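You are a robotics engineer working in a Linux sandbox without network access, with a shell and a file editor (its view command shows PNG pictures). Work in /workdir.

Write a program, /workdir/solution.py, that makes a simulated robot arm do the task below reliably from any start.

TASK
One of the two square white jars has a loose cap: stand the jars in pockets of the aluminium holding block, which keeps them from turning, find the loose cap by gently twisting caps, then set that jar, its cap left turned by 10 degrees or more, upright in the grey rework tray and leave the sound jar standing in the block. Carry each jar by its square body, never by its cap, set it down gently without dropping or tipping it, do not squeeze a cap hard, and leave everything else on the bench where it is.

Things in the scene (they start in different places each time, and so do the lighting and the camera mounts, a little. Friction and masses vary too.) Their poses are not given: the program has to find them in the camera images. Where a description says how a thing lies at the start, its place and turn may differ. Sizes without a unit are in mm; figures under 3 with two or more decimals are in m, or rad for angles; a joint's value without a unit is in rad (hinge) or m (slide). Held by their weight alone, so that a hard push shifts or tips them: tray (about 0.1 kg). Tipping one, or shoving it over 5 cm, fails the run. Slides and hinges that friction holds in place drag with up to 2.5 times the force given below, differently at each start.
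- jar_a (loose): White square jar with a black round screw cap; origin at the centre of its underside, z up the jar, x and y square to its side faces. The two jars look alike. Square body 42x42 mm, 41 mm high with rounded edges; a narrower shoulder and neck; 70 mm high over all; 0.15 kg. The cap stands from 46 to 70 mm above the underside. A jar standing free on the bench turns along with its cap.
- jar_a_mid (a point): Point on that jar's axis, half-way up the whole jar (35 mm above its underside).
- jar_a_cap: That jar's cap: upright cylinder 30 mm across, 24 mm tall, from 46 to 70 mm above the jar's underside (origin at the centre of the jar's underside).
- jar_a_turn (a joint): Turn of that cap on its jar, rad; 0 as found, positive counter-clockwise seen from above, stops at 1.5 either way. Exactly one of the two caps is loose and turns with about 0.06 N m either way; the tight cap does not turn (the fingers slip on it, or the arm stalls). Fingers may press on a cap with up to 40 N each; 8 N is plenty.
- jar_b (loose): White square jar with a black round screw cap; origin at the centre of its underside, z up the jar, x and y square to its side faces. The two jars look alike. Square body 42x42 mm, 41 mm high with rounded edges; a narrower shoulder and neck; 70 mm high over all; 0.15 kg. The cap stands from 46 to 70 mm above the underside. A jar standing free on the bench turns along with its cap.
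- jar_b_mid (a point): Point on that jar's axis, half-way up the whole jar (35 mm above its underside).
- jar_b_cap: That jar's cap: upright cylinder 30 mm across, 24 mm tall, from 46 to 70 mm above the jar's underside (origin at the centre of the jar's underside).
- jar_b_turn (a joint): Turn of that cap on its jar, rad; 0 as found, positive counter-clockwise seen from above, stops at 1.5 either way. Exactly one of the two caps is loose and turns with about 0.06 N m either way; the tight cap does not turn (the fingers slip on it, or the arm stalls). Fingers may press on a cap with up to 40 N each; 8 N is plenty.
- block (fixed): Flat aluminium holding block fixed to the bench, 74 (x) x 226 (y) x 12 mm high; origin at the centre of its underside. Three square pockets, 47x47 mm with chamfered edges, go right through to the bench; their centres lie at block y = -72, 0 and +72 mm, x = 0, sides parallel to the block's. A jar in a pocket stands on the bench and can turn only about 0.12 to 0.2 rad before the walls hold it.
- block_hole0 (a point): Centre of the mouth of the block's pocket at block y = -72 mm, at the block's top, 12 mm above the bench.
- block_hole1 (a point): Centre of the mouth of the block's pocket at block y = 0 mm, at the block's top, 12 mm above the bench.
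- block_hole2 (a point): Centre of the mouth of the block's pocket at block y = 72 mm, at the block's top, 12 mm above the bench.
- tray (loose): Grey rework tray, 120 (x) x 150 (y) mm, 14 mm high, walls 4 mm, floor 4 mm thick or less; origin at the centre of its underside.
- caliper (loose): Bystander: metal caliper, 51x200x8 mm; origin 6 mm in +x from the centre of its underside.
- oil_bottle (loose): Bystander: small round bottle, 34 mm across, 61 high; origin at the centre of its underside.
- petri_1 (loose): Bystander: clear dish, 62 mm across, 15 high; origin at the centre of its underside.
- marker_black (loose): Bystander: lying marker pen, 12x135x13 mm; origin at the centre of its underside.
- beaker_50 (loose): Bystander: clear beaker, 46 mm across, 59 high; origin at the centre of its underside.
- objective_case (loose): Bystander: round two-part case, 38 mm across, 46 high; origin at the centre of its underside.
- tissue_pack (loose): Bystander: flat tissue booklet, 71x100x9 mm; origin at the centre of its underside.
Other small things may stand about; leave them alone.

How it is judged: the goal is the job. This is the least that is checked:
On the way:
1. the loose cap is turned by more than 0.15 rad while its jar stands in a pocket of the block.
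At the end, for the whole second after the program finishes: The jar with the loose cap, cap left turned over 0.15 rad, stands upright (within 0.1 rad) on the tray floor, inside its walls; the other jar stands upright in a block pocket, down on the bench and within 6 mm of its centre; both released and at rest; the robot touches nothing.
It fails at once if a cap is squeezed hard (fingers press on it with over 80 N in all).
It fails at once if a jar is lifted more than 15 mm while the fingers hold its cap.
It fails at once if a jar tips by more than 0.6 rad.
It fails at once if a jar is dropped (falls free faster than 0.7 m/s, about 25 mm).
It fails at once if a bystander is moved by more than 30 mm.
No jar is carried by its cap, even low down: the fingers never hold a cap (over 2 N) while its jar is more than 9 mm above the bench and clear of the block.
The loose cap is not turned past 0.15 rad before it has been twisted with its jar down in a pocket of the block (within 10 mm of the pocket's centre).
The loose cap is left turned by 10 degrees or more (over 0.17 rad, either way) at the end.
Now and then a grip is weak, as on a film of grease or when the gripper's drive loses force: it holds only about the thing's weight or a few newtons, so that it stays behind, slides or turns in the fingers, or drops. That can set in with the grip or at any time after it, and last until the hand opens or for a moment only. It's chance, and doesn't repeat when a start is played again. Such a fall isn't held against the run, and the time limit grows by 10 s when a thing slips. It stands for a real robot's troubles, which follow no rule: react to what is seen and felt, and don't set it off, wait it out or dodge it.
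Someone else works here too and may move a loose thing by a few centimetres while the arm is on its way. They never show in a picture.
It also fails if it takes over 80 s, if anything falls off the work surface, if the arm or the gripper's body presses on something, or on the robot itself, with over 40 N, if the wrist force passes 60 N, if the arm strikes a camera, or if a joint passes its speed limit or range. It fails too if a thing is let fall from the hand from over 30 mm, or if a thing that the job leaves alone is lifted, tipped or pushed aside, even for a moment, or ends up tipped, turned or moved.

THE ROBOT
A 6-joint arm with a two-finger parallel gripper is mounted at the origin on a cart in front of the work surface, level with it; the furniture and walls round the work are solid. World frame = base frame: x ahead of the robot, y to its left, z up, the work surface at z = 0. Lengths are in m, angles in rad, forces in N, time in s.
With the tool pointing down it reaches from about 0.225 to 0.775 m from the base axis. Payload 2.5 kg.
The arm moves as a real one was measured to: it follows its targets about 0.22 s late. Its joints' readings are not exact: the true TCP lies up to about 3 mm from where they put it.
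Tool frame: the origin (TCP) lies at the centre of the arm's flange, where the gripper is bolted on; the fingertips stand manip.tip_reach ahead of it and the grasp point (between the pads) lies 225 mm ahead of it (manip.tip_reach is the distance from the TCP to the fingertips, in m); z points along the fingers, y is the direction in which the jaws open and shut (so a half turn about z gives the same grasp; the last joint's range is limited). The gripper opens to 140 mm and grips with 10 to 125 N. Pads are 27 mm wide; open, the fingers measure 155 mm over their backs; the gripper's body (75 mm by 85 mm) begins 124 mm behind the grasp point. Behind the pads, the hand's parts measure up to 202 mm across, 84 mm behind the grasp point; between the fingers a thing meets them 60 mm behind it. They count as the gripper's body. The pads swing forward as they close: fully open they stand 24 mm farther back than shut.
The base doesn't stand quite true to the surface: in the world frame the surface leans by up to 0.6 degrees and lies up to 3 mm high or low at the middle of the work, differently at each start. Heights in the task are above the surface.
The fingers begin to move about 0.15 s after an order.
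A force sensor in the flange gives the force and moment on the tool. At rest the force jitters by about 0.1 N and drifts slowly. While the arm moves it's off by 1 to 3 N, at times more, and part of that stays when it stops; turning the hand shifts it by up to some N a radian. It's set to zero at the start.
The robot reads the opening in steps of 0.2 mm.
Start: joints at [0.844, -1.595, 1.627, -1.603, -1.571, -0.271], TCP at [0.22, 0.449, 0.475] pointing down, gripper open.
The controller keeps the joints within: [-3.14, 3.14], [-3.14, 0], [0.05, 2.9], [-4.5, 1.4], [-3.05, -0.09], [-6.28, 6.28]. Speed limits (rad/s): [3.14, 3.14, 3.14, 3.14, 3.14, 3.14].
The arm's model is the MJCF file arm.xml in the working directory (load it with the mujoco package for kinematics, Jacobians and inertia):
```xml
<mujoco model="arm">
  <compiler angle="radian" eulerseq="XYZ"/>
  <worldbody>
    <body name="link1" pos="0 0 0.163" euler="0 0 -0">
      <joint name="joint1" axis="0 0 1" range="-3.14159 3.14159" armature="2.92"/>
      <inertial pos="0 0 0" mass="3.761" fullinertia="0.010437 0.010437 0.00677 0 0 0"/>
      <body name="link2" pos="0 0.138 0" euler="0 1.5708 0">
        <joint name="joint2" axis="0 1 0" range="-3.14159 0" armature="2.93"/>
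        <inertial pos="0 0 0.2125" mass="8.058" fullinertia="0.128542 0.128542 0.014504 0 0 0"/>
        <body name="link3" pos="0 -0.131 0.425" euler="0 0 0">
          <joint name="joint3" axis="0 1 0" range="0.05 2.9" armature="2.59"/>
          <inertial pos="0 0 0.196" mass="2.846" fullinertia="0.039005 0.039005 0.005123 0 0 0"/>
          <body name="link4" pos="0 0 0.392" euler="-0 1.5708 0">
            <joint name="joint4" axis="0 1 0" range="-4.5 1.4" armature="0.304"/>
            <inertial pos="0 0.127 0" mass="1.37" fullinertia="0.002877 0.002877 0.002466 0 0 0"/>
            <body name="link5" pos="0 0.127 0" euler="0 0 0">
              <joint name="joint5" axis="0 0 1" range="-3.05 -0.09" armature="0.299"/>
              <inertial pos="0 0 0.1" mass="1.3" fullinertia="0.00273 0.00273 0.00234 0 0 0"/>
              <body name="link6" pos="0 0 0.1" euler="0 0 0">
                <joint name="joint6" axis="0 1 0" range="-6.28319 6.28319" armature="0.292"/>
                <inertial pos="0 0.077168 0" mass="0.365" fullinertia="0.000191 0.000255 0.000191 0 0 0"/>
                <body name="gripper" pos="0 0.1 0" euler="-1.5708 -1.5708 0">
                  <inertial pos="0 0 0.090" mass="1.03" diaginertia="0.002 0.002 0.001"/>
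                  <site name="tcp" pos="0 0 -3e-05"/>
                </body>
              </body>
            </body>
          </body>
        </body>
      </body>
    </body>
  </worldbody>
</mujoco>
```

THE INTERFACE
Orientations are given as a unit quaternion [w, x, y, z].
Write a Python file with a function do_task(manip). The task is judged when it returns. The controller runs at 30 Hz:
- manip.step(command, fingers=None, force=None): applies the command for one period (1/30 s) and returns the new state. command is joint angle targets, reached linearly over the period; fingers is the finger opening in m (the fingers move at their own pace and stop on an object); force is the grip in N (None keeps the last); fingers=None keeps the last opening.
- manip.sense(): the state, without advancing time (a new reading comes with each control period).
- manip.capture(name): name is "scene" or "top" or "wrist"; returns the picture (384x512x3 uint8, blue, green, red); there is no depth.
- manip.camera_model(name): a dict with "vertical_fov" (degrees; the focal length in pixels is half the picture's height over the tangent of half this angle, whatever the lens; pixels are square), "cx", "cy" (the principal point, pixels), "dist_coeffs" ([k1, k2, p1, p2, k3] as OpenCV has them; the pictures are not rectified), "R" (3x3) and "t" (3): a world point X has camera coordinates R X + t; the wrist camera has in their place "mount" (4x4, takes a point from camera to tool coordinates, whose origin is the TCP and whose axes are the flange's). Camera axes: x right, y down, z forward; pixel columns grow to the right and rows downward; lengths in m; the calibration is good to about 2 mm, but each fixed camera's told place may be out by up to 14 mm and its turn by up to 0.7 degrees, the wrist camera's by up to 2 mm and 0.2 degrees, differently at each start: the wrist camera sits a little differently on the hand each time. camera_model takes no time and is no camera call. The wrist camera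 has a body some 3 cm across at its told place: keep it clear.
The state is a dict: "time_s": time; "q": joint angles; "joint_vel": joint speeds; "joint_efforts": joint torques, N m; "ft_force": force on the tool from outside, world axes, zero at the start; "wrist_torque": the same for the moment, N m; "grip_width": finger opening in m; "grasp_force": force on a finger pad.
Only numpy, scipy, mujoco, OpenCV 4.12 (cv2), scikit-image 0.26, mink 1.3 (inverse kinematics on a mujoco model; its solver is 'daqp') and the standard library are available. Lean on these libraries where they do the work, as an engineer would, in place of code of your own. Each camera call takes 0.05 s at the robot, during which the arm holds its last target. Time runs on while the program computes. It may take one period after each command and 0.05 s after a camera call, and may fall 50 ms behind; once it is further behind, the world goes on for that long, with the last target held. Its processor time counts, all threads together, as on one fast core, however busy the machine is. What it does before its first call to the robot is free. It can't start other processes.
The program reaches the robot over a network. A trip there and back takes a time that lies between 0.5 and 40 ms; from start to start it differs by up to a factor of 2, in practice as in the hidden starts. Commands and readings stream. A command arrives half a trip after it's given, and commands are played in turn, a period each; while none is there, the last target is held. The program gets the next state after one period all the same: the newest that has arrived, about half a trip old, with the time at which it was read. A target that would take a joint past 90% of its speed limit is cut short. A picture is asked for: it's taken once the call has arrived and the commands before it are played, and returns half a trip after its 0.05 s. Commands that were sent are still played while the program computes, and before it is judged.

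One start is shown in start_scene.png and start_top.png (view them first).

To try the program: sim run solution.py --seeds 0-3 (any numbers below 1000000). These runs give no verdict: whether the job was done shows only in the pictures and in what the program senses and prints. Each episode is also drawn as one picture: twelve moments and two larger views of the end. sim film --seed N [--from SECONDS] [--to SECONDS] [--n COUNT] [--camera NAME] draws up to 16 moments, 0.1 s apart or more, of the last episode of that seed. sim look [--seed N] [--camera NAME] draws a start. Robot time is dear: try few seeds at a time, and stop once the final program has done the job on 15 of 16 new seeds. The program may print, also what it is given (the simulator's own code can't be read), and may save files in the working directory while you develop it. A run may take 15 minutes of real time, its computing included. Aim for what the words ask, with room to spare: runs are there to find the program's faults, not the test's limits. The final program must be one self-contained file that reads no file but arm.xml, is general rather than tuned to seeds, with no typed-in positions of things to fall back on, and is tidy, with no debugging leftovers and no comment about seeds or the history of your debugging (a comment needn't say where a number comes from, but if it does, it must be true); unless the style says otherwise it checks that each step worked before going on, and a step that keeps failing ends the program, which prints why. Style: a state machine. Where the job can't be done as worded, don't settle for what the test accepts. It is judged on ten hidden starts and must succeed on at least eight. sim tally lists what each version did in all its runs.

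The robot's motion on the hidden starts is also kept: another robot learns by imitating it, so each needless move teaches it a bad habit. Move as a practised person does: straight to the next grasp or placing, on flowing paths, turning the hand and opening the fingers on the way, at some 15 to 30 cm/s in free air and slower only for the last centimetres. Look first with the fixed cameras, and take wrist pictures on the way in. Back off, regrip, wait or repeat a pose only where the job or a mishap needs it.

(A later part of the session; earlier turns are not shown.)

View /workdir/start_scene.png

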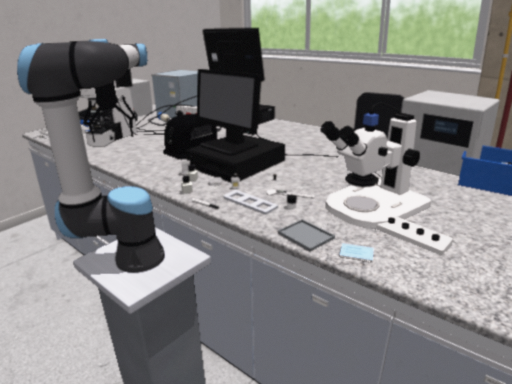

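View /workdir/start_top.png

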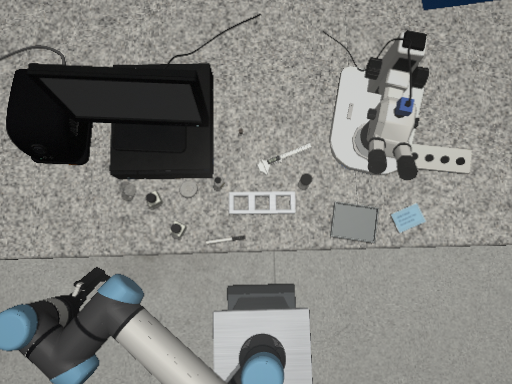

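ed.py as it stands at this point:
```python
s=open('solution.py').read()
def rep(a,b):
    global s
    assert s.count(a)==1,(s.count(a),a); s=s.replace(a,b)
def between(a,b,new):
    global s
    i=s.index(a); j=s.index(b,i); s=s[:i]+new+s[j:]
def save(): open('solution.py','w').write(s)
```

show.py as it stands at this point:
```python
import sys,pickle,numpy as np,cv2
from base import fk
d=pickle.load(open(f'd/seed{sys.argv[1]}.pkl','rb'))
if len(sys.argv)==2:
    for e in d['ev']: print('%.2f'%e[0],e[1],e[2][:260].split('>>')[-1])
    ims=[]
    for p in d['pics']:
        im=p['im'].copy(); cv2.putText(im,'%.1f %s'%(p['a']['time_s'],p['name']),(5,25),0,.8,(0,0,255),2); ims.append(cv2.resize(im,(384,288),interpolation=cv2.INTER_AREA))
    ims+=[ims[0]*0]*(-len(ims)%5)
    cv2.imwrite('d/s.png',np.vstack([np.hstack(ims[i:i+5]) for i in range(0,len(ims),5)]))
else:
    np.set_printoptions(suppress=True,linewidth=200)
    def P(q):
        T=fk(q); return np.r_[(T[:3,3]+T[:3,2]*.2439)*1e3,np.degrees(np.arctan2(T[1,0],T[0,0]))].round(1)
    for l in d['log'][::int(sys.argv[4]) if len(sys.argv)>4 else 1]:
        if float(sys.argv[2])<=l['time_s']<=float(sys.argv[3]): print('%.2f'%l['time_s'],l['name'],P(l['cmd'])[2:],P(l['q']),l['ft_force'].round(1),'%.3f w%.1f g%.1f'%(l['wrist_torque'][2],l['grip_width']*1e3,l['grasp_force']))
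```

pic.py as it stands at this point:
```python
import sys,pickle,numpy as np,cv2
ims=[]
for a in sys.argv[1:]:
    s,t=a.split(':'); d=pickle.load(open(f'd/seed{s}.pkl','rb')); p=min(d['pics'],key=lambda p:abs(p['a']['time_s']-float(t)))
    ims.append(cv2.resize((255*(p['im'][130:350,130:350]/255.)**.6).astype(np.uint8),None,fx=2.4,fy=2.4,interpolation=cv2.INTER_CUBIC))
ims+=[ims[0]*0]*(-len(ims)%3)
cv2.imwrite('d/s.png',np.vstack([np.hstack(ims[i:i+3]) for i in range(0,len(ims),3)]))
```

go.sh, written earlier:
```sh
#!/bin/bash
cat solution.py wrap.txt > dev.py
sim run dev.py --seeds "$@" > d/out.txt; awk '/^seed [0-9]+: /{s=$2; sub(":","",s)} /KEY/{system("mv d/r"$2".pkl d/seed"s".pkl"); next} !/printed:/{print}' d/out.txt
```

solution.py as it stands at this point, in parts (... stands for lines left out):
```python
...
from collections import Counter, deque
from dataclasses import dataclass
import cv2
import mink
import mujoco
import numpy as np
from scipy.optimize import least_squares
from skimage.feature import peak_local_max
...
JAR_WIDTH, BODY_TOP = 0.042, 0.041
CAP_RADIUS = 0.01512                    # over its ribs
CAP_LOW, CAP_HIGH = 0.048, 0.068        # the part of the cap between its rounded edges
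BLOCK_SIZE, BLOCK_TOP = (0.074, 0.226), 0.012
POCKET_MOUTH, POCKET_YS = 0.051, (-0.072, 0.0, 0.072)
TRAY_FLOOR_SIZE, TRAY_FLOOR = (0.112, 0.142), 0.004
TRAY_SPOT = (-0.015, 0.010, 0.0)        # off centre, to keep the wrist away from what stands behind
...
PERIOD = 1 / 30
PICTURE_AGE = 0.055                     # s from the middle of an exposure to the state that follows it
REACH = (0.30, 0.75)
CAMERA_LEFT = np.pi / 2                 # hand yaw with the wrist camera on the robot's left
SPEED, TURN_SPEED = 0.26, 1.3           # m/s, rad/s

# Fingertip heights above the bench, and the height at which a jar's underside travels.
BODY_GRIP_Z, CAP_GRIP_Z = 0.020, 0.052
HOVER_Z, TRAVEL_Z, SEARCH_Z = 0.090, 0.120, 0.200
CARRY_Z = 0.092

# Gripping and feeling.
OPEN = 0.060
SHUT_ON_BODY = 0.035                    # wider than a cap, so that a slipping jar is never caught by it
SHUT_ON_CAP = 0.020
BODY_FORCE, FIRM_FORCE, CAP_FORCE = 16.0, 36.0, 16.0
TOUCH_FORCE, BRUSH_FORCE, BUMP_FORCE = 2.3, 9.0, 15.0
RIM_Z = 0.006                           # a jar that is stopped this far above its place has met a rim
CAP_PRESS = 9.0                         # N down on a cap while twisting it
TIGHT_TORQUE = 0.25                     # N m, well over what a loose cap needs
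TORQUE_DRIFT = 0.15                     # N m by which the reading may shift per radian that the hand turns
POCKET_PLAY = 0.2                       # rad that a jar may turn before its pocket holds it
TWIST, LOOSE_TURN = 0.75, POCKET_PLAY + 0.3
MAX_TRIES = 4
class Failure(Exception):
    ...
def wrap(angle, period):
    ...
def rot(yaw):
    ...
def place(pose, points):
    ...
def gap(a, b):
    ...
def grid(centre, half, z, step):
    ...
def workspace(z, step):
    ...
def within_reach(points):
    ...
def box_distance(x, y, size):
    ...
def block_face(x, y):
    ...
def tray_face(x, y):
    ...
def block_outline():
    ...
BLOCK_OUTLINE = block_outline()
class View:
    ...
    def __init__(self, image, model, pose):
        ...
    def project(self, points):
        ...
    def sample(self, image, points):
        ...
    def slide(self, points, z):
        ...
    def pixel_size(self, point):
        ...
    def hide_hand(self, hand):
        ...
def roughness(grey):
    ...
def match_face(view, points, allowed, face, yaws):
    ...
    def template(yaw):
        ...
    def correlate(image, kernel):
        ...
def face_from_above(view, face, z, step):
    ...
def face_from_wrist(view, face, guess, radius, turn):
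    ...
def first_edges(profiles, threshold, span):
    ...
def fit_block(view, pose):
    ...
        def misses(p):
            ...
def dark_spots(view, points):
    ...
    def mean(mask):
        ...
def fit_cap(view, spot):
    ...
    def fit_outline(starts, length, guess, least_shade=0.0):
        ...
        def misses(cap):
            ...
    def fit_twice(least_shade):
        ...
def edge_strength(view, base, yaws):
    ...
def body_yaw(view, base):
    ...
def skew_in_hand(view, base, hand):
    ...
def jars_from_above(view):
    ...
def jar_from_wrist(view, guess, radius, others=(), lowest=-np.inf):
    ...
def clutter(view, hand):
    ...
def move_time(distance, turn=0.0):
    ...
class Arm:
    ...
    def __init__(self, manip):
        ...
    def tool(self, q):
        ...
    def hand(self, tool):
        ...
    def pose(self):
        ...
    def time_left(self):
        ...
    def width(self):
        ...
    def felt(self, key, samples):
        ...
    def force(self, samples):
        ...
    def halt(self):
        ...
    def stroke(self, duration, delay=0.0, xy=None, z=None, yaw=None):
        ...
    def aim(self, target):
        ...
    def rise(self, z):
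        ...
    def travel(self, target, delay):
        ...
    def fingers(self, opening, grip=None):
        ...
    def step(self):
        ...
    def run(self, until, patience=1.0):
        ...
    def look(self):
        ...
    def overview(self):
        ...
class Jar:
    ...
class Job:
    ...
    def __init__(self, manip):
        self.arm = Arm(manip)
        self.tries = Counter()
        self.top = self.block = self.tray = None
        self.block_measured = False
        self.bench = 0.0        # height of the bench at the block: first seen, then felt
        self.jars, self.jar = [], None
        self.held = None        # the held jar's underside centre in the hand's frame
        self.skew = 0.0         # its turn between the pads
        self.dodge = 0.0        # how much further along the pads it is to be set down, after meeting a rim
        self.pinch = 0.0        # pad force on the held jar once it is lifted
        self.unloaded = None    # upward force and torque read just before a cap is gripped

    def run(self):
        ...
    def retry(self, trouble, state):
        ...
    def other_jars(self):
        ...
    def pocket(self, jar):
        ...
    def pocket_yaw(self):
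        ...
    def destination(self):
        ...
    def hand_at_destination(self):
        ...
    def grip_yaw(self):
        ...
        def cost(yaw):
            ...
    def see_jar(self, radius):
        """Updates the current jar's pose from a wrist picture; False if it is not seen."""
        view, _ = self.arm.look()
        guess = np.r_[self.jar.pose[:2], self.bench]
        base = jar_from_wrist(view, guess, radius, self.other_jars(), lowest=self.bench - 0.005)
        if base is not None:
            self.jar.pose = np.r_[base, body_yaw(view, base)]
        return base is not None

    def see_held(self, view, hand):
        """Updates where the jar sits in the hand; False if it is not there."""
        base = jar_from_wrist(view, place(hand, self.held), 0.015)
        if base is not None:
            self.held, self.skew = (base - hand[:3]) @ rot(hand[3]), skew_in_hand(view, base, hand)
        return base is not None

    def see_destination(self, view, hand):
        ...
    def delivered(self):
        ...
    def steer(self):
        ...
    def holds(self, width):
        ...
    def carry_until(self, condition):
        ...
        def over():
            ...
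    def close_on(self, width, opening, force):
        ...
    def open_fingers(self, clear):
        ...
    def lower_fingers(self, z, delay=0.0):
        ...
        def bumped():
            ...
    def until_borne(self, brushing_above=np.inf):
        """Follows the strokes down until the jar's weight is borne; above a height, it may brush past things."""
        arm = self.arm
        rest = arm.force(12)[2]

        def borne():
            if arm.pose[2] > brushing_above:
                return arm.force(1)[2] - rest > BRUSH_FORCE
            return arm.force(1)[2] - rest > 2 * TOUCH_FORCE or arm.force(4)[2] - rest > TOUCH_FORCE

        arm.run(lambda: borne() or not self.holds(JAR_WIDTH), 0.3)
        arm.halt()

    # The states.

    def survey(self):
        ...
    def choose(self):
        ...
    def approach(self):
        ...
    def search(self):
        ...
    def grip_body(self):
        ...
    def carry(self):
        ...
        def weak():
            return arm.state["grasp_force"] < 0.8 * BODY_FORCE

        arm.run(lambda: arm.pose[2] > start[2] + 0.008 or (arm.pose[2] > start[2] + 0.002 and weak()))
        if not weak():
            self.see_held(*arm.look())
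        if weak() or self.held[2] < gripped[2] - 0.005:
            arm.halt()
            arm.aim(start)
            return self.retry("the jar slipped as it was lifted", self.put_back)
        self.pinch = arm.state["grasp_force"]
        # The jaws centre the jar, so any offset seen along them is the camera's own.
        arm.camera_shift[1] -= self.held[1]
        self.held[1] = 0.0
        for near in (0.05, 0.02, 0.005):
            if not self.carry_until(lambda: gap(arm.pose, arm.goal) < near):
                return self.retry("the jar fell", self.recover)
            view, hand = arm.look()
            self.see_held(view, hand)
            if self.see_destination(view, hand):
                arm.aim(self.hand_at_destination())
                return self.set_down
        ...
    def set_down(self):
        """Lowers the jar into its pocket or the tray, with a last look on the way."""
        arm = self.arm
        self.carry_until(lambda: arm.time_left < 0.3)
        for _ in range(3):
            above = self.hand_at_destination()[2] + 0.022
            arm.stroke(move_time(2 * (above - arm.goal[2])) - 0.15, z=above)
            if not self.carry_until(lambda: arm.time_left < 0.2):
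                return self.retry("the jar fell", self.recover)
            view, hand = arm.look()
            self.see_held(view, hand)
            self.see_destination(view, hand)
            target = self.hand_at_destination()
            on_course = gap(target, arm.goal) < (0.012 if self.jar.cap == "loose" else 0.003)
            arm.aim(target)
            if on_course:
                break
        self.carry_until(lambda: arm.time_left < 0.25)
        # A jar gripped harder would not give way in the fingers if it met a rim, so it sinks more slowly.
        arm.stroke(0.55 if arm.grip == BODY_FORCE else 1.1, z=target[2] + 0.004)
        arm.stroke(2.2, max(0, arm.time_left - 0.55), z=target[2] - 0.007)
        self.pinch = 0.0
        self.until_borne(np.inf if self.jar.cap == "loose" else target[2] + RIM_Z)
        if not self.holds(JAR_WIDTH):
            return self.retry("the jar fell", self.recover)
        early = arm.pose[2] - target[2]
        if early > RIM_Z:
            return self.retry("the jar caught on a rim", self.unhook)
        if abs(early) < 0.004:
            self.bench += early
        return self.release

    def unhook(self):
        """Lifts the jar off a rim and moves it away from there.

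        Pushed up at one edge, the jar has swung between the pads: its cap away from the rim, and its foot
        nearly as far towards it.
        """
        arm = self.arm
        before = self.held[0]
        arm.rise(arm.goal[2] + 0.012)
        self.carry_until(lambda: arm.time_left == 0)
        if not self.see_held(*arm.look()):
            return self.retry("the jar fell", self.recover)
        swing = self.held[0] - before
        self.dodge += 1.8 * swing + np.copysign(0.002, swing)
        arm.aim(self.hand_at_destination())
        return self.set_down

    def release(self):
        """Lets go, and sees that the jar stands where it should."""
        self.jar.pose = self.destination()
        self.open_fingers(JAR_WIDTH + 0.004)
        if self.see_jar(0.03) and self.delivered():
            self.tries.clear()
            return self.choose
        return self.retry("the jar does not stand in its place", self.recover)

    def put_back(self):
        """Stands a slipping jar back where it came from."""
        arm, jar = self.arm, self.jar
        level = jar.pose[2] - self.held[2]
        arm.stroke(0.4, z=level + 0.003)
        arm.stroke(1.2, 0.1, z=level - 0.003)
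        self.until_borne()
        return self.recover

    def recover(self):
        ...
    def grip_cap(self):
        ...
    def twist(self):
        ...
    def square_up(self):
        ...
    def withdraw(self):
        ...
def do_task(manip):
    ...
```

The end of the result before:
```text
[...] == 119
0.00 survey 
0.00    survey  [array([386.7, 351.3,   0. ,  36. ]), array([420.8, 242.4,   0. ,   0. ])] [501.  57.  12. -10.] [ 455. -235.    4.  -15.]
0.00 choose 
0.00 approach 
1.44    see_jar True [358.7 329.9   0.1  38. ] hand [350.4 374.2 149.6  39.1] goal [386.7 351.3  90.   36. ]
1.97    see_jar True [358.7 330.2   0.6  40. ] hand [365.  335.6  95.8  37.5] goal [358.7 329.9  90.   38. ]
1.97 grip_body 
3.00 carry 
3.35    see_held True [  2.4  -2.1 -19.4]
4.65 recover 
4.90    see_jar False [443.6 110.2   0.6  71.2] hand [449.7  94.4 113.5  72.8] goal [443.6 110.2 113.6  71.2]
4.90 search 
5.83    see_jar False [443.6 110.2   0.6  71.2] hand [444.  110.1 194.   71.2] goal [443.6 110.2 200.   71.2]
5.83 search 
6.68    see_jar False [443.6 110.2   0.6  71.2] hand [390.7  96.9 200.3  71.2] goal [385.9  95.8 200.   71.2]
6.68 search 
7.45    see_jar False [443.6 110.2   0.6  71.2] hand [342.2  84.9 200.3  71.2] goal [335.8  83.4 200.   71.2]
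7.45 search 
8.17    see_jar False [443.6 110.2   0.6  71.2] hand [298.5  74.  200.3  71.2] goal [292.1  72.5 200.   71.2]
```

```bash
cd /workdir && cat > e3.py <<'E'
from ed import *
rep("""        arm.stroke(0.4, z=level + 0.003)
        arm.stroke(1.2, 0.1, z=level - 0.003)
        self.until_borne()""","""        arm.stroke(0.5, z=level + 0.004)
        arm.stroke(0.8, 0.1, z=level - 0.002)
        self.until_borne(level + RIM_Z)""")
save()
E
python e3.py; cp wrap0.txt wrap.txt; cat >> wrap.txt <<'E'
_pk0=Job.pocket
def _hd(self):
    o=_hd0(self); k=int(self.arm.manip.pics[0]['im'].astype(np.int64).sum())%2*2-1
    o[:3]+=rot(o[3])@[k*(1 if self.jar is self.jars[0] else -1)*(0.0035 if self.jar is self.jars[0] else 0.0045),0,0]; return o
_hd0=Job.hand_at_destination; Job.hand_at_destination=_hd
_w('unhook',lambda s:f'>>dodge {s.dodge*1e3:.1f} key {int(s.arm.manip.pics[0]["im"].astype(np.int64).sum())%2*2-1}')
def grip_cap(self): return None
Job.grip_cap=grip_cap
E
./go.sh 130-132; for s in 130 131 132; do python show.py $s | grep -v -e see_jar -e approach -e choose -e survey| cut -c1-130; done
```

```text
seed 130: ran (34.21 s, 0.55 s of it while the program computed)
  peaks (forces smoothed over 0.04 s; joint_speed as a share of its limit): {'wrist_N': 50.12, 'joint_speed': 0.48}; upsets: ['jar_a was moved 34 mm at 1.0 s']
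    6.6 s: the jar caught on a rim
    8.2 s: the jar does not stand in its place
    10.6 s: the jar slipped as it was lifted
    12.7 s: the jar slipped as it was lifted
    18.6 s: the jar does not stand in its place
    20.8 s: the jar slipped as it was lifted
    31.2 s: the jar caught on a rim
seed 131: ran (30.81 s, 0.51 s of it while the program computed)
  peaks (forces smoothed over 0.04 s; joint_speed as a share of its limit): {'wrist_N': 39.75, 'joint_speed': 0.39}
    6.2 s: the jar caught on a rim
    7.5 s: the jar caught on a rim
    9.2 s: the jar does not stand in its place
    11.6 s: the jar slipped as it was lifted
    13.7 s: the jar slipped as it was lifted
    26.6 s: the jar caught on a rim
    27.8 s: the jar caught on a rim
seed 132: ran (18.97 s, 0.44 s of it while the program computed)
  peaks (forces smoothed over 0.04 s; joint_speed as a share of its limit): {'wrist_N': 31.48, 'joint_speed': 0.37}
    6.6 s: the jar caught on a rim
    14.3 s: the jar caught on a rim
    15.4 s: the jar caught on a rim
    16.5 s: the jar caught on a rim
    stopped: the jar caught on a rim, 4 times
seed 130 drawn, picture: /workdir/pics/film_56_130.png
seed 131 drawn, picture: /workdir/pics/film_56_131.png
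seed 132 drawn, picture: /workdir/pics/film_56_132.png
3 run
2.04 grip_body 
3.08 carry 
3.42    see_held True [ -0.2  -3.3 -19.7]
5.44    see_held True [ -0.4   0.1 -20.2]
5.44    see_destination True [445.4  15.6  14.5   3.5] hand [455.  -15.3 115.3  94.2]
5.44 set_down 
6.03    see_held True [ -0.1   0.1 -19.3]
6.03    see_destination True [445.1  15.2  14.9   3.5] hand [450.8 -58.5  80.5  93.7]
6.62    until_borne 0.0109977079612977 [-1.9  4.5 19. ]
6.62 unhook 
7.04    see_held True [  0.5   0.3 -22.5]
7.04    unhook dodge 3.2 key -1
7.04 set_down 
7.22    see_held True [  0.7   0.3 -22.2]
7.22    see_destination True [445.2  15.   13.8   3.5] hand [449.8 -59.8  43.8  93.7]
7.96    until_borne 0.005460300895095634 [-2.5  4.7 17.9]
7.96 release 
8.22 recover 
9.17 grip_body 
10.20 carry 
10.55    see_held True [ -3.    0.8 -26.9]
10.55 put_back 
11.75    until_borne -0.0069800850029133645 [ 0.8  0.9 -0.7]
11.75 recover 
12.04 grip_body 
12.31 carry 
12.69    see_held True [ -6.    1.1 -36.4]
12.69 put_back 
13.89    until_borne -0.006758779821535388 [ 0.9  1.  -0.1]
13.89 recover 
14.18 grip_body 
14.84 carry 
15.19    see_held True [ -4.2   0.7 -22.2]
15.24    see_held True [ -8.6   0.3 -31. ]
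15.24    see_destination True [445.7  15.1  14.2   3.4] hand [447.5 -42.3  40.9  92. ]
15.24 set_down 
15.83    see_held True [ -7.8   0.4 -29.5]
15.83    see_destination True [445.9  15.   14.6   3.4] hand [450.  -49.3  84.6  92.1]
18.37    until_borne -0.00695363881787911 [0.8 1.9 1.5]
18.37 release 
18.62 recover 
19.53 grip_body 
20.57 carry 
20.83 put_back 
20.97    until_borne 0.008753841285006943 [-2.1  3.  15.4]
20.97 recover 
21.25 grip_body 
21.88 carry 
22.24    see_held True [ -1.8  -0.1 -25.6]
22.29    see_held True [ -3.5   0.3 -28.8]
22.29    see_destination True [445.7  15.   14.4   3.5] hand [451.9 -47.9  40.4  94. ]
22.29 set_down 
22.88    see_held True [ -5.4   0.4 -32.8]
22.88    see_destination True [445.8  15.1  15.2   3.4] hand [450.9 -55.2  84.2  91.4]
25.48    until_borne -0.007053486795905284 [ 1.1  1.2 -0.7]
25.48 release 
27.57 grip_body 
28.60 carry 
28.95    see_held True [  0.4  -0.5 -19.3]
29.97    see_held False [  0.4   0.  -19.3]
29.97    see_destination True [446.1  15.9  15.    3.8] hand [442.3  56.4 115.   92. ]
29.97 set_down 
30.60    see_held True [  0.8   0.  -18.1]
30.60    see_destination True [445.2  15.3  15.2   3.3] hand [446.1  20.2  80.2  93.6]
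31.17    until_borne 0.012859725498919974 [-1.6 -1.8 16.6]
31.17 unhook 
31.58    see_held True [ -1.2  -0.  -16.9]
31.58    unhook dodge -5.6 key -1
31.58 set_down 
31.77    see_held True [ -1.2   0.  -17. ]
31.77    see_destination True [445.7  15.2  15.5   3.6] hand [445.2  18.7  44.1  92.8]
32.61    until_borne 0.0033173873028979305 [-2.8  3.  12.3]
32.61 release 
32.86 grip_cap 
1.95 grip_body 
3.02 carry 
3.37    see_held True [  0.5  -0.9 -16.7]
5.08    see_held True [  0.5   0.1 -16.8]
5.08    see_destination True [495.9  -6.9  10.7 -11.8] hand [472.8 -49.8 108.4  79.3]
5.08 set_down 
5.67    see_held True [  0.6   0.1 -16.7]
5.67    see_destination True [495.7  -5.    9.5 -12. ] hand [480.5 -81.4  73.5  78.4]
6.23    until_borne 0.012336065302123866 [-0.2  3.4 16.9]
6.23 unhook 
6.65    see_held True [  1.2   0.3 -20.2]
6.65    unhook dodge 3.1 key -1
6.65 set_down 
6.83    see_held True [  1.4   0.3 -19.9]
6.83    see_destination True [495.7  -5.3  10.7 -11.9] hand [480.2 -79.5  38.6  78.1]
7.53    until_borne 0.006357523334813188 [-1.9  5.  16. ]
7.53 unhook 
7.96    see_held True [  1.5   0.4 -21.7]
7.96    unhook dodge 5.3 key -1
7.96 set_down 
8.14    see_held True [  1.5   0.4 -21.7]
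8.14    see_destination True [495.7  -5.3  10.5 -11.9] hand [480.7 -77.3  36.2  77.4]
8.97    until_borne 0.003346770925423216 [-1.6  2.9 12. ]
8.97 release 
9.22 recover 
10.22 grip_body 
11.25 carry 
11.60    see_held True [ -1.9   0.7 -26.3]
11.60 put_back 
12.80    until_borne -0.006984761668449191 [ 0.5  0.2 -0.7]
12.80 recover 
13.08 grip_body 
13.35 carry 
13.73    see_held True [ -1.9   0.7 -29. ]
13.73 put_back 
14.93    until_borne -0.006985070260849269 [ 0.5  0.8 -0.8]
14.93 recover 
15.22 grip_body 
15.48 carry 
15.90    see_held False [  0.6   0.  -25.9]
15.96    see_held True [ -1.8   0.6 -31.3]
15.96    see_destination True [495.8  -5.3  12.3 -11.9] hand [484.5 -64.9  51.7  76. ]
15.96 set_down 
16.51    see_held True [ -5.4   1.  -38.6]
16.51    see_destination True [495.7  -5.4  10.3 -12. ] hand [481.8 -75.7  84.8  75.9]
16.76    see_held True [ -4.7   0.9 -37.1]
16.76    see_destination True [495.7  -5.1   9.5 -11.9] hand [481.2 -76.8  66.3  75. ]
19.46    until_borne -0.0070549880774066764 [ 0.6  0.5 -0.6]
19.46 release 
22.25 grip_body 
23.28 carry 
23.63    see_held True [ -1.3   0.  -19.8]
25.35    see_held True [ -0.9  -0.  -18.8]
25.35    see_destination True [495.8  -6.8  10.4 -12. ] hand [496.4  33.  110.1  78.6]
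25.35 set_down 
25.93    see_held True [ -0.8   0.  -18.4]
25.93    see_destination True [495.8  -5.1   9.7 -12. ] hand [497.1  -1.2  75.1  77.7]
26.57    until_borne 0.009398934611421855 [-2.2 -1.9 20.4]
26.57 unhook 
26.98    see_held True [ -1.5   0.  -15.1]
26.98    unhook dodge -3.2 key -1
26.98 set_down 
27.17    see_held True [ -1.7   0.1 -15.5]
27.17    see_destination True [495.9  -5.3  11.5 -12. ] hand [497.1  -0.4  40.5  77.7]
27.77    until_borne 0.010055102472357524 [-3.8 -2.1 18.9]
27.77 unhook 
28.19    see_held True [ -2.7  -0.  -14. ]
28.19    unhook dodge -7.1 key -1
28.19 set_down 
28.38    see_held True [ -2.8  -0.  -14.3]
28.38    see_destination True [495.8  -5.2  11.5 -12. ] hand [496.5  -2.7  38.4  77.9]
29.21    until_borne 0.0032776905069586415 [-1.8  2.4 10. ]
29.21 release 
29.46 grip_cap 
1.97 grip_body 
3.03 carry 
3.38    see_held True [  0.9  -2.  -16.4]
5.37    see_held True [  0.5   0.1 -17.1]
5.37    see_destination True [463.5  35.2  13.6   7.5] hand [480.1  -9.5 109.7  94.5]
5.37 set_down 
5.99    see_held True [  0.6   0.1 -16.8]
5.99    see_destination True [463.4  36.6  13.8   7.4] hand [474.1 -40.4  73.6  97.4]
6.56    until_borne 0.012199799891175839 [-2.   3.5 13.4]
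6.56 unhook 
6.97    see_held True [  1.1   0.2 -20.7]
6.97    unhook dodge 2.8 key -1
6.97 set_down 
7.16    see_held True [  1.3   0.2 -20.3]
7.16    see_destination True [463.7  36.6  14.7   7.4] hand [473.2 -38.7  41.6  97.4]
7.89    until_borne 0.005610497793438113 [-2.6  3.8 15.9]
7.89 release 
10.25 grip_body 
11.32 carry 
11.67    see_held True [  1.   -0.1 -15.4]
12.96    see_held True [  0.5   0.1 -16.7]
12.96    see_destination True [463.7  33.6  13.7   7.3] hand [459.9  73.1 109.5  99.5]
12.96 set_down 
13.54    see_held True [  0.5   0.1 -16.9]
13.54    see_destination True [463.2  36.6  13.5   7.3] hand [463.5  38.   74.6  97.5]
13.72    see_held True [  0.9   0.1 -15.5]
13.72    see_destination True [463.4  36.7  13.7   7.3] hand [463.3  37.9  54.9  97.5]
14.29    until_borne 0.012377576427562431 [-2.1 -3.1 15.7]
14.29 unhook 
14.71    see_held True [ -0.3  -0.  -11.5]
14.71    unhook dodge -4.1 key -1
14.71 set_down 
14.90    see_held True [ -0.4   0.  -11.6]
14.90    see_destination True [463.5  36.6  15.5   7.2] hand [463.2  39.9  40.   97.3]
15.43    until_borne 0.013118928295051095 [-2.7 -3.  14.6]
15.43 unhook 
15.85    see_held True [-1.  -0.2 -6.4]
15.85    unhook dodge -7.1 key -1
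15.85 set_down 
16.03    see_held True [-1.3 -0.1 -7. ]
16.03    see_destination True [463.6  36.6  15.4   7.3] hand [463.5  37.1  36.7  97.3]
16.53    until_borne 0.014540350860566873 [-2.6 -4.3 15.4]
16.53 unhook 
16.96    see_held True [-2.7 -0.2 -4.5]
16.96    unhook dodge -11.6 key -1
16.96 set_down 
17.14    see_held True [-2.9 -0.2 -4.8]
17.14    see_destination True [463.5  36.7  15.    7.2] hand [463.8  35.   33.7  97.2]
17.68    until_borne 0.013106782772236506 [-5.6  1.1 21.1]
```

```bash
cd /workdir && python show.py 130 | sed -n 22,48p | cut -c1-140; python pic.py 130:8.2 130:9.1 130:10.55 130:12.0 130:12.69 130:15.83
```

View /workdir/d/s.png

```text
7.96    until_borne 0.005460300895095634 [-2.5  4.7 17.9]
7.96 release 
8.22    see_jar True [449.1 -46.6  -2.5   2. ] hand [450.  -57.8  29.5  93.1] goal [450.  -57.8  30.1  93.1]
8.22 recover 
8.27    see_jar True [449.2 -40.1  -0.9   4. ] hand [450.  -57.8  29.7  93.1] goal [450.  -57.8  29.5  93.1]
8.27 approach 
8.92    see_jar True [449.6 -47.9  -2.5   4. ] hand [450.2 -50.4  80.1  93.6] goal [449.2 -40.1  89.1  94. ]
9.17    see_jar True [449.5 -47.4  -2.5   4. ] hand [449.5 -43.3  88.1  94. ] goal [449.6 -47.9  89.1  94. ]
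9.17 grip_body 
10.20 carry 
10.55    see_held True [ -3.    0.8 -26.9]
10.55 put_back 
11.75    until_borne -0.0069800850029133645 [ 0.8  0.9 -0.7]
11.75 recover 
12.04    see_jar True [449.  -47.4  -2.3   2. ] hand [449.7 -47.4  22.4  94. ] goal [449.6 -47.4  22.4  94. ]
12.04 grip_body 
12.31 carry 
12.69    see_held True [ -6.    1.1 -36.4]
12.69 put_back 
13.89    until_borne -0.006758779821535388 [ 0.9  1.  -0.1]
13.89 recover 
14.18    see_jar True [447.4 -42.2  -0.9   2. ] hand [449.7 -47.4  32.1  93.5] goal [449.6 -47.4  32.1  93.5]
14.18 grip_body 
14.84 carry 
15.19    see_held True [ -4.2   0.7 -22.2]
15.24    see_held True [ -8.6   0.3 -31. ]
15.24    see_destination True [445.7  15.1  14.2   3.4] hand [447.5 -42.3  40.9  92. ]
```

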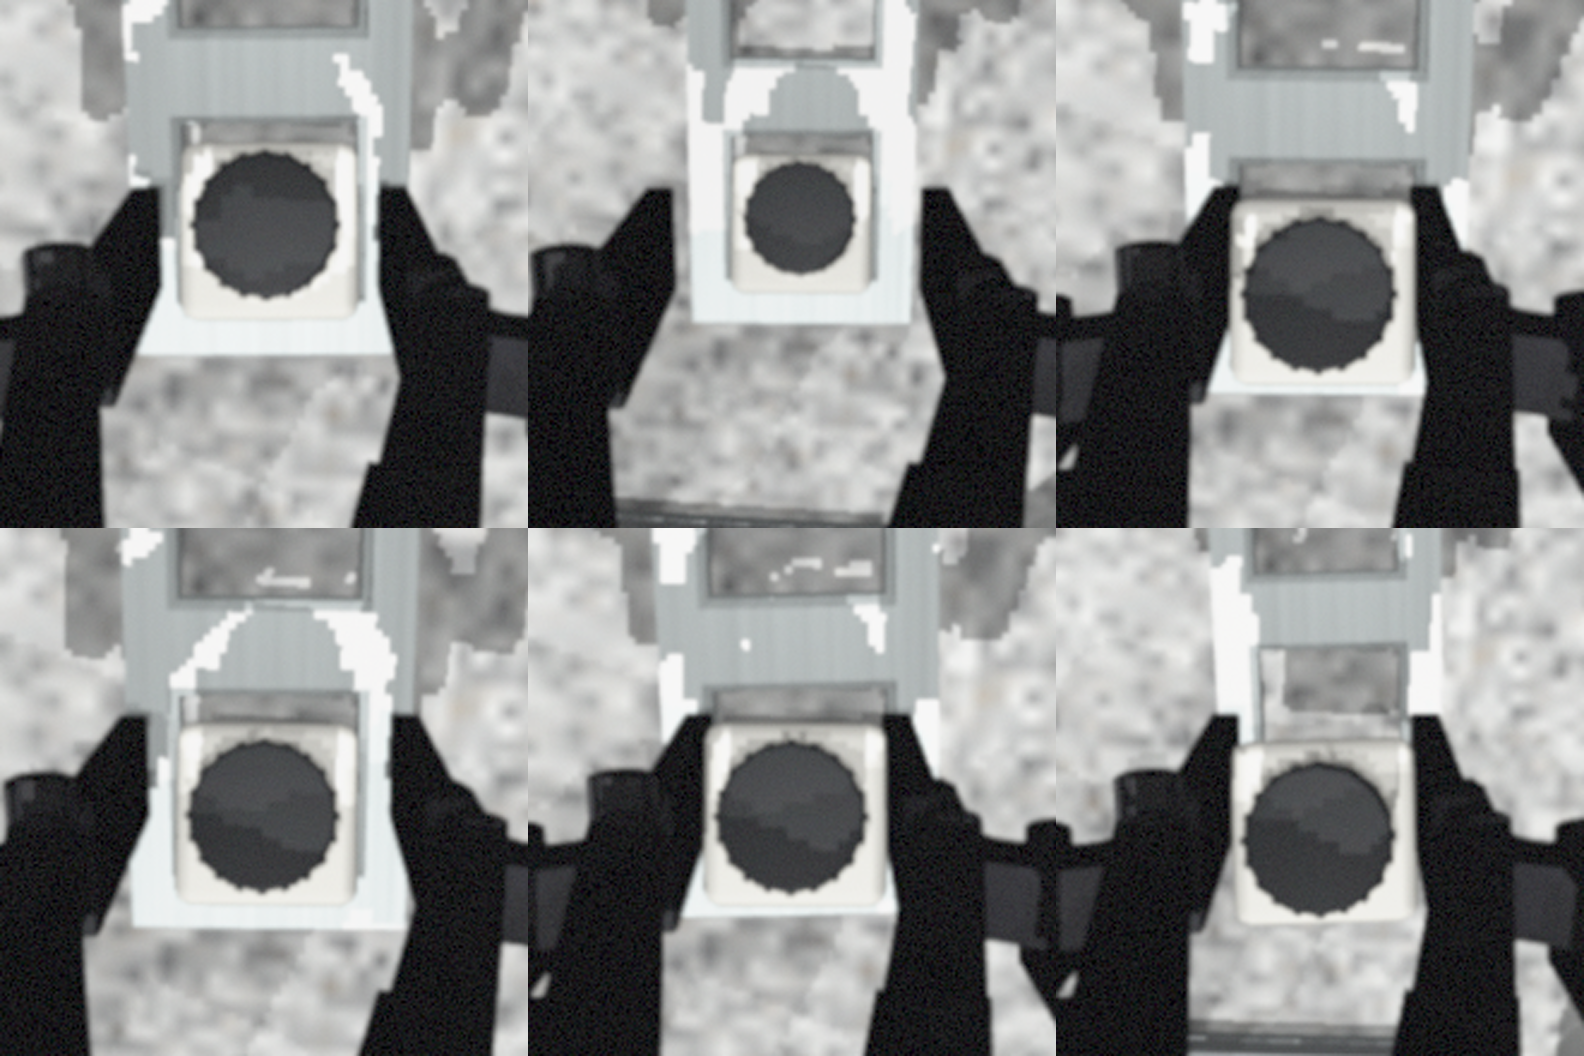

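```bash
cd /workdir && cat > e4.py <<'E'
from ed import *
rep("2.3, 9.0, 15.0","2.3, 6.0, 15.0")
rep("RIM_Z = 0.006                           # a jar that is stopped this far above its place has met a rim",
"RIM_Z = 0.005                           # a jar that is stopped this far above its place has met a rim\nDODGE = 0.004")
between("        # A jar gripped harder would not","    def release(self):",'''        arm.stroke(1.2, z=target[2] + 0.005)
        arm.stroke(2.2, 0.65, z=target[2] - 0.007)
        self.pinch = 0.0
        in_tray = self.jar.cap == "loose"
        push = self.until_borne(np.inf if in_tray else target[2] + RIM_Z)
        if not self.holds(JAR_WIDTH):
            return self.retry("the jar fell", self.recover)
        early = arm.pose[2] - target[2]
        if abs(early) < 0.004:
            self.bench += early
        elif early > 0:
            self.see_held(*arm.look())          # it may have slid down between the pads
        if arm.pose[2] < self.hand_at_destination()[2] + RIM_Z + 0.002 * in_tray:
            return self.release
        self.dodge += np.copysign(DODGE, push @ rot(target[3])[:, 0])
        arm.rise(self.hand_at_destination()[2] + 0.022)
        return self.retry("the jar caught on a rim", self.set_down)

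''')
rep("""        rest = arm.force(12)[2]

        def borne():
            if arm.pose[2] > brushing_above:
                return arm.force(1)[2] - rest > BRUSH_FORCE
            return arm.force(1)[2] - rest > 2 * TOUCH_FORCE or arm.force(4)[2] - rest > TOUCH_FORCE

        arm.run(lambda: borne() or not self.holds(JAR_WIDTH), 0.3)
        arm.halt()
""","""        rest = arm.force(12)

        def borne():
            now, lately = arm.force(1)[2] - rest[2], arm.force(4)[2] - rest[2]
            if arm.pose[2] > brushing_above:
                return now > BRUSH_FORCE
            return now > 2 * TOUCH_FORCE or lately > TOUCH_FORCE

        arm.run(lambda: borne() or not self.holds(JAR_WIDTH), 0.3)
        arm.halt()
        return arm.force(1) - rest
""")
rep('''until the jar's weight is borne; above a height, it may brush past things."""''','''until the jar's weight is borne, and returns the force that stopped it.

        Above the given height it may brush lightly past an edge.
        """''')
rep("""        if base is not None:
            self.held, self.skew = (base - hand[:3]) @ rot(hand[3]), skew_in_hand(view, base, hand)
        return base is not None
""","""        if base is not None:
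            self.held, self.skew = (base - hand[:3]) @ rot(hand[3]), skew_in_hand(view, base, hand)
""")
rep("Updates where the jar sits in the hand; False if it is not there.","Updates where the jar sits in the hand.")
save()
E
python e4.py; grep -n "see_held" solution.py; sed -n '/def set_down/,/def release/p' solution.py
```

```text
611:    def see_held(self, view, hand):
799:            self.see_held(*arm.look())
812:            self.see_held(view, hand)
828:            self.see_held(view, hand)
847:            self.see_held(*arm.look())          # it may have slid down between the pads
    def set_down(self):
        """Lowers the jar into its pocket or the tray, with a last look on the way."""
        arm = self.arm
        self.carry_until(lambda: arm.time_left < 0.3)
        for _ in range(3):
            above = self.hand_at_destination()[2] + 0.022
            arm.stroke(move_time(2 * (above - arm.goal[2])) - 0.15, z=above)
            if not self.carry_until(lambda: arm.time_left < 0.2):
                return self.retry("the jar fell", self.recover)
            view, hand = arm.look()
            self.see_held(view, hand)
            self.see_destination(view, hand)
            target = self.hand_at_destination()
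            on_course = gap(target, arm.goal) < (0.012 if self.jar.cap == "loose" else 0.003)
            arm.aim(target)
            if on_course:
                break
        self.carry_until(lambda: arm.time_left < 0.25)
        arm.stroke(1.2, z=target[2] + 0.005)
        arm.stroke(2.2, 0.65, z=target[2] - 0.007)
        self.pinch = 0.0
        in_tray = self.jar.cap == "loose"
        push = self.until_borne(np.inf if in_tray else target[2] + RIM_Z)
        if not self.holds(JAR_WIDTH):
            return self.retry("the jar fell", self.recover)
        early = arm.pose[2] - target[2]
        if abs(early) < 0.004:
            self.bench += early
        elif early > 0:
            self.see_held(*arm.look())          # it may have slid down between the pads
        if arm.pose[2] < self.hand_at_destination()[2] + RIM_Z + 0.002 * in_tray:
            return self.release
        self.dodge += np.copysign(DODGE, push @ rot(target[3])[:, 0])
        arm.rise(self.hand_at_destination()[2] + 0.022)
        return self.retry("the jar caught on a rim", self.set_down)

    def release(self):
```

```bash
cd /workdir && cat > e5.py <<'E'
from ed import *
between("    def set_down(self):","    def release(self):",'''    def line_up(self):
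        """Lowers the jar to just above its pocket or the tray, with a last look on the way."""
        arm = self.arm
        self.carry_until(lambda: arm.time_left < 0.3)
        for _ in range(3):
            above = self.hand_at_destination()[2] + ABOVE_Z
            arm.stroke(move_time(2 * (above - arm.goal[2])) - 0.15, z=above)
            if not self.carry_until(lambda: arm.time_left < 0.2):
                return self.retry("the jar fell", self.recover)
            view, hand = arm.look()
            self.see_held(view, hand)
            self.see_destination(view, hand)
            target = self.hand_at_destination()
            on_course = gap(target, arm.goal) < (0.012 if self.jar.cap == "loose" else 0.003)
            arm.aim(target)
            if on_course:
                break
        self.carry_until(lambda: arm.time_left < 0.25)
        return self.set_down

    def set_down(self):
        """Sinks until the jar stands, slowly enough that a rim would not tilt it between the pads."""
        arm, target = self.arm, self.hand_at_destination()
        arm.stroke(1.2, z=target[2] + 0.005)
        arm.stroke(2.2, 0.65, z=target[2] - 0.007)
        push = self.until_borne(np.inf if self.jar.cap == "loose" else target[2] + RIM_Z)
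        if not self.holds(JAR_WIDTH):
            return self.retry("the jar fell", self.recover)
        early = arm.pose[2] - target[2]
        if early < RIM_Z:
            self.bench += np.clip(early, -0.004, 0.004)
            return self.release
        # Stopped early, the jar has either slid down between the pads and stands, or met a rim.
        self.jar.pose = self.destination()
        if self.see_jar(0.03) and self.jar.pose[2] < self.destination()[2] + 0.004:
            return self.release
        self.dodge += np.copysign(DODGE, push @ rot(target[3])[:, 0])
        arm.rise(target[2] + ABOVE_Z)
        arm.run(lambda: arm.time_left < 0.15)
        arm.aim(self.hand_at_destination())
        arm.run(lambda: arm.time_left == 0)
        return self.retry("the jar caught on a rim", self.set_down)

''')
rep("""                arm.aim(self.hand_at_destination())
                return self.set_down""","""                arm.aim(self.hand_at_destination())
                return self.line_up""")
rep("""RIM_Z = 0.005                           # a jar that is stopped this far above its place has met a rim
DODGE = 0.004
""","")
rep("""CARRY_Z = 0.092
""","""CARRY_Z = 0.092
ABOVE_Z = 0.022                         # from here a jar sinks slowly to its place
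RIM_Z = 0.0065                          # a jar that is stopped this far above its place may have met a rim
DODGE = 0.004                           # how far it is then moved away from that rim
""")
rep("# how much further along the pads it is to be set down, after meeting a rim","# sum of its moves away from rims, along the pads")
save()
E
python e5.py; python -m pyflakes solution.py; for s in $(seq 100 116) 120 121 2000; do python show.py $s | grep -E "until_borne|touch_down" | awk '{printf "%.1f ", $3*1000}'; echo; done
python - <<'E'
s=open('wrap.txt').read()
s=s.replace("_w('unhook',lambda s:f'>>dodge {s.dodge*1e3:.1f} key {int(s.arm.manip.pics[0][\"im\"].astype(np.int64).sum())%2*2-1}')\n","")
open('wrap.txt','w').write(s)
E
./go.sh 130-132; for s in 130 131 132; do python show.py $s | grep -v -e approach -e choose -e survey -e see_dest| cut -c1-130; done
```

```text
4.7 3.9 4.2 
1.3 3.8 2.2 
1.3 -6.9 0.9 0.4 
2.3 1.7 1.2 
0.7 0.7 0.4 
2.3 2.5 2.6 
2.2 1.1 0.6 
-8.8 19.4 2.3 2.9 3.1 
1.6 1.3 0.1 
1.2 -0.1 2.8 
0.1 0.6 -0.6 
2.3 2.2 3.9 
3.2 -4.4 2.8 3.1 
0.9 -0.8 -1.2 
8.5 1.0 1.1 3.0 
2.5 -0.9 2.4 
-2.0 -0.9 0.2 
0.9 -0.5 2.7 
2.7 0.4 -0.9 
0.9 0.3 1.7 
seed 130: ran (19.03 s, 0.42 s of it while the program computed)
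  peaks (forces smoothed over 0.04 s; joint_speed as a share of its limit): {'wrist_N': 19.17, 'joint_speed': 0.48}; upsets: ['jar_a was moved 34 mm at 0.9 s']
    7.5 s: the jar caught on a rim
    15.9 s: the jar caught on a rim
seed 131: ran (22.27 s, 0.45 s of it while the program computed)
  peaks (forces smoothed over 0.04 s; joint_speed as a share of its limit): {'wrist_N': 19.23, 'joint_speed': 0.39}
    3.2 s: the jar slipped as it was lifted
    9.1 s: the jar caught on a rim
    18.6 s: the jar caught on a rim
seed 132: ran (19.9 s, 0.45 s of it while the program computed)
  peaks (forces smoothed over 0.04 s; joint_speed as a share of its limit): {'wrist_N': 16.26, 'joint_speed': 0.37}
    7.5 s: the jar caught on a rim
    16.5 s: the jar caught on a rim
seed 130 drawn, picture: /workdir/pics/film_59_130.png
seed 131 drawn, picture: /workdir/pics/film_59_131.png
seed 132 drawn, picture: /workdir/pics/film_59_132.png
3 run
1.49    see_jar True [458.7 413.    3.1  36. ] hand [385.6 413.7 139.9  44.2] goal [430.3 402.6  90.   42. ]
1.98    see_jar True [461.  412.6   2.4  36. ] hand [449.1 410.3  94.4  37.8] goal [458.7 413.   90.   36. ]
1.98 grip_body 
3.02 carry 
3.37    see_held None [ -0.2  -3.3 -19.7]
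5.38    see_held None [ -0.4   0.1 -20.1]
5.38 line_up 
5.97    see_held None [ -0.1   0.1 -19.2]
6.03 set_down 
6.93    until_borne 0.011961733594812535 [-1.7  3.8 11.4]
6.98    see_jar True [449.7 -59.5  16.1   2. ] hand [450.3 -60.2  33.1  93.7] goal [449.8 -60.1  33.6  93.6]
7.52 set_down 
9.28    until_borne 0.0005303318604059915 [-0.8  0.6  5.4]
9.28 release 
9.53    see_jar True [449.7 -57.4   2.4   4. ] hand [449.5 -56.1  21.9  93.6] goal [449.5 -56.1  22.1  93.6]
11.12    see_jar True [423.9 204.1   0.1  78. ] hand [427.7 164.6 116.4  82.7] goal [422.4 204.4  92.4  82. ]
11.41    see_jar True [423.9 205.    2.3  78. ] hand [423.7 197.8 103.3  81.1] goal [423.9 204.1  92.4  78. ]
11.41 grip_body 
12.44 carry 
12.79    see_held None [  0.5   0.  -19.7]
13.81    see_held None [  0.2   0.1 -20.7]
13.81 line_up 
14.39    see_held None [  1.1   0.1 -18. ]
14.46 set_down 
15.32    until_borne 0.013541903822632123 [-2.8 -0.6 12.4]
15.38    see_jar True [444.9  19.8  15.9   4. ] hand [445.5  18.3  33.7  93.1] goal [445.   18.7  34.5  93.1]
15.92 set_down 
17.48    until_borne 0.0021265618960747967 [-1.3  2.2  6.9]
17.48 release 
17.73    see_jar True [445.3  16.2   1.7   2. ] hand [445.2  14.8  22.8  93.1] goal [445.2  14.8  23.1  93.1]
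17.73 grip_cap 
1.65    see_jar True [407.  286.9  -5.   48. ] hand [370.6 310.2 137.   43.5] goal [399.8 280.9  90.   42. ]
1.94    see_jar True [407.5 287.   -4.9  48. ] hand [397.3 286.7 105.7  43.5] goal [407.  286.9  90.   48. ]
1.94 grip_body 
3.01 carry 
3.24 put_back 
4.44    until_borne -0.0067125514820210175 [-1.1 -0.1  0.9]
4.44 recover 
4.72    see_jar True [408.4 286.6  -1.1  48. ] hand [407.8 287.1  14.3  48. ] goal [407.8 287.1  14.3  48. ]
4.72 grip_body 
4.99 carry 
5.31    see_held None [  0.3  -0.8 -15.6]
7.06    see_held None [  0.4   0.1 -15.4]
7.06 line_up 
7.64    see_held None [  0.4   0.1 -15.5]
7.71 set_down 
8.54    until_borne 0.01294652062252666 [-0.9  3.3 11.2]
8.59    see_jar True [480.3 -78.1  13.2  76. ] hand [480.6 -79.5  26.6  78. ] goal [480.1 -79.3  27.   78. ]
9.12 set_down 
10.49    until_borne 0.0038639611011405967 [-2.2  0.8 11. ]
10.49 release 
10.75    see_jar True [481.2 -75.7  -0.5  76. ] hand [481.  -75.4  17.7  78. ] goal [480.9 -75.4  17.9  78. ]
12.97    see_jar True [485.1 374.2  -2.6  16. ] hand [486.7 323.1 115.9 111.3] goal [486.2 369.8  88.6 112. ]
13.32    see_jar True [486.4 374.1  -2.6  16. ] hand [485.9 365.5 100.1 109.6] goal [485.1 374.2  88.6 106. ]
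13.32 grip_body 
14.35 carry 
14.70    see_held None [ -0.6  -0.  -20.3]
16.38    see_held None [ -0.3  -0.  -19.4]
16.38 line_up 
16.94    see_held None [ -0.2   0.1 -19.2]
17.01 set_down 
18.04    until_borne 0.009121388635842748 [-3.1 -0.4 16. ]
18.09    see_jar True [497.3  -0.2  13.2  76. ] hand [497.6  -1.   30.4  77.6] goal [497.   -0.8  30.8  77.6]
18.62 set_down 
20.73    until_borne -0.0021496814283023247 [-0.7  1.4  5.3]
20.73 release 
20.98    see_jar True [496.3  -4.2  -0.6  74. ] hand [496.   -4.6  19.3  77.6] goal [496.   -4.6  19.5  77.6]
20.98 grip_cap 
1.69    see_jar True [469.2 409.   -5.   58. ] hand [432.7 407.9 138.5  54.6] goal [473.9 398.7  90.   54. ]
1.98    see_jar True [466.5 408.9  -3.2  60. ] hand [465.8 402.7 107.9  55. ] goal [469.2 409.   90.   58. ]
1.98 grip_body 
3.04 carry 
3.39    see_held None [  0.8  -2.  -16.4]
5.38    see_held None [  0.5   0.  -17. ]
5.38 line_up 
6.00    see_held None [  0.5   0.1 -16.9]
6.07 set_down 
6.93    until_borne 0.012371085220689526 [-2.9  1.4 12.4]
6.98    see_jar True [473.2 -37.7  15.3   6. ] hand [473.8 -38.9  30.5  97.5] goal [473.3 -38.7  31.   97.5]
7.52 set_down 
9.25    until_borne 0.0008744672969153433 [-2.3  0.3  6.8]
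9.25 release 
9.50    see_jar True [472.9 -35.4   1.8   6. ] hand [472.8 -34.8  19.2  97.5] goal [472.8 -34.8  19.5  97.5]
11.32    see_jar True [430.4 295.3  -2.4  54. ] hand [438.  247.5 117.2 136.4] goal [431.3 290.7  91.7 138. ]
11.64    see_jar True [431.4 294.7  -2.4  56. ] hand [431.9 286.7 101.8 139.9] goal [430.4 295.3  91.7 144. ]
11.64 grip_body 
12.71 carry 
13.06    see_held None [  0.9  -0.1 -16.2]
14.34    see_held None [  0.3   0.1 -17.7]
14.34 line_up 
14.93    see_held None [  0.5   0.1 -17.2]
15.00 set_down 
15.93    until_borne 0.011268479121104152 [-2.4 -0.4 12.8]
15.98    see_jar True [462.8  41.5  15.    6. ] hand [463.4  40.3  30.5  97.3] goal [463.   40.5  31.1  97.3]
16.52 set_down 
18.35    until_borne 6.276090580925597e-05 [-2.2  1.   6.5]
18.35 release 
18.60    see_jar True [463.2  38.    1.6   8. ] hand [463.4  36.7  19.6  97.3] goal [463.3  36.7  19.9  97.3]
18.60 grip_cap
```

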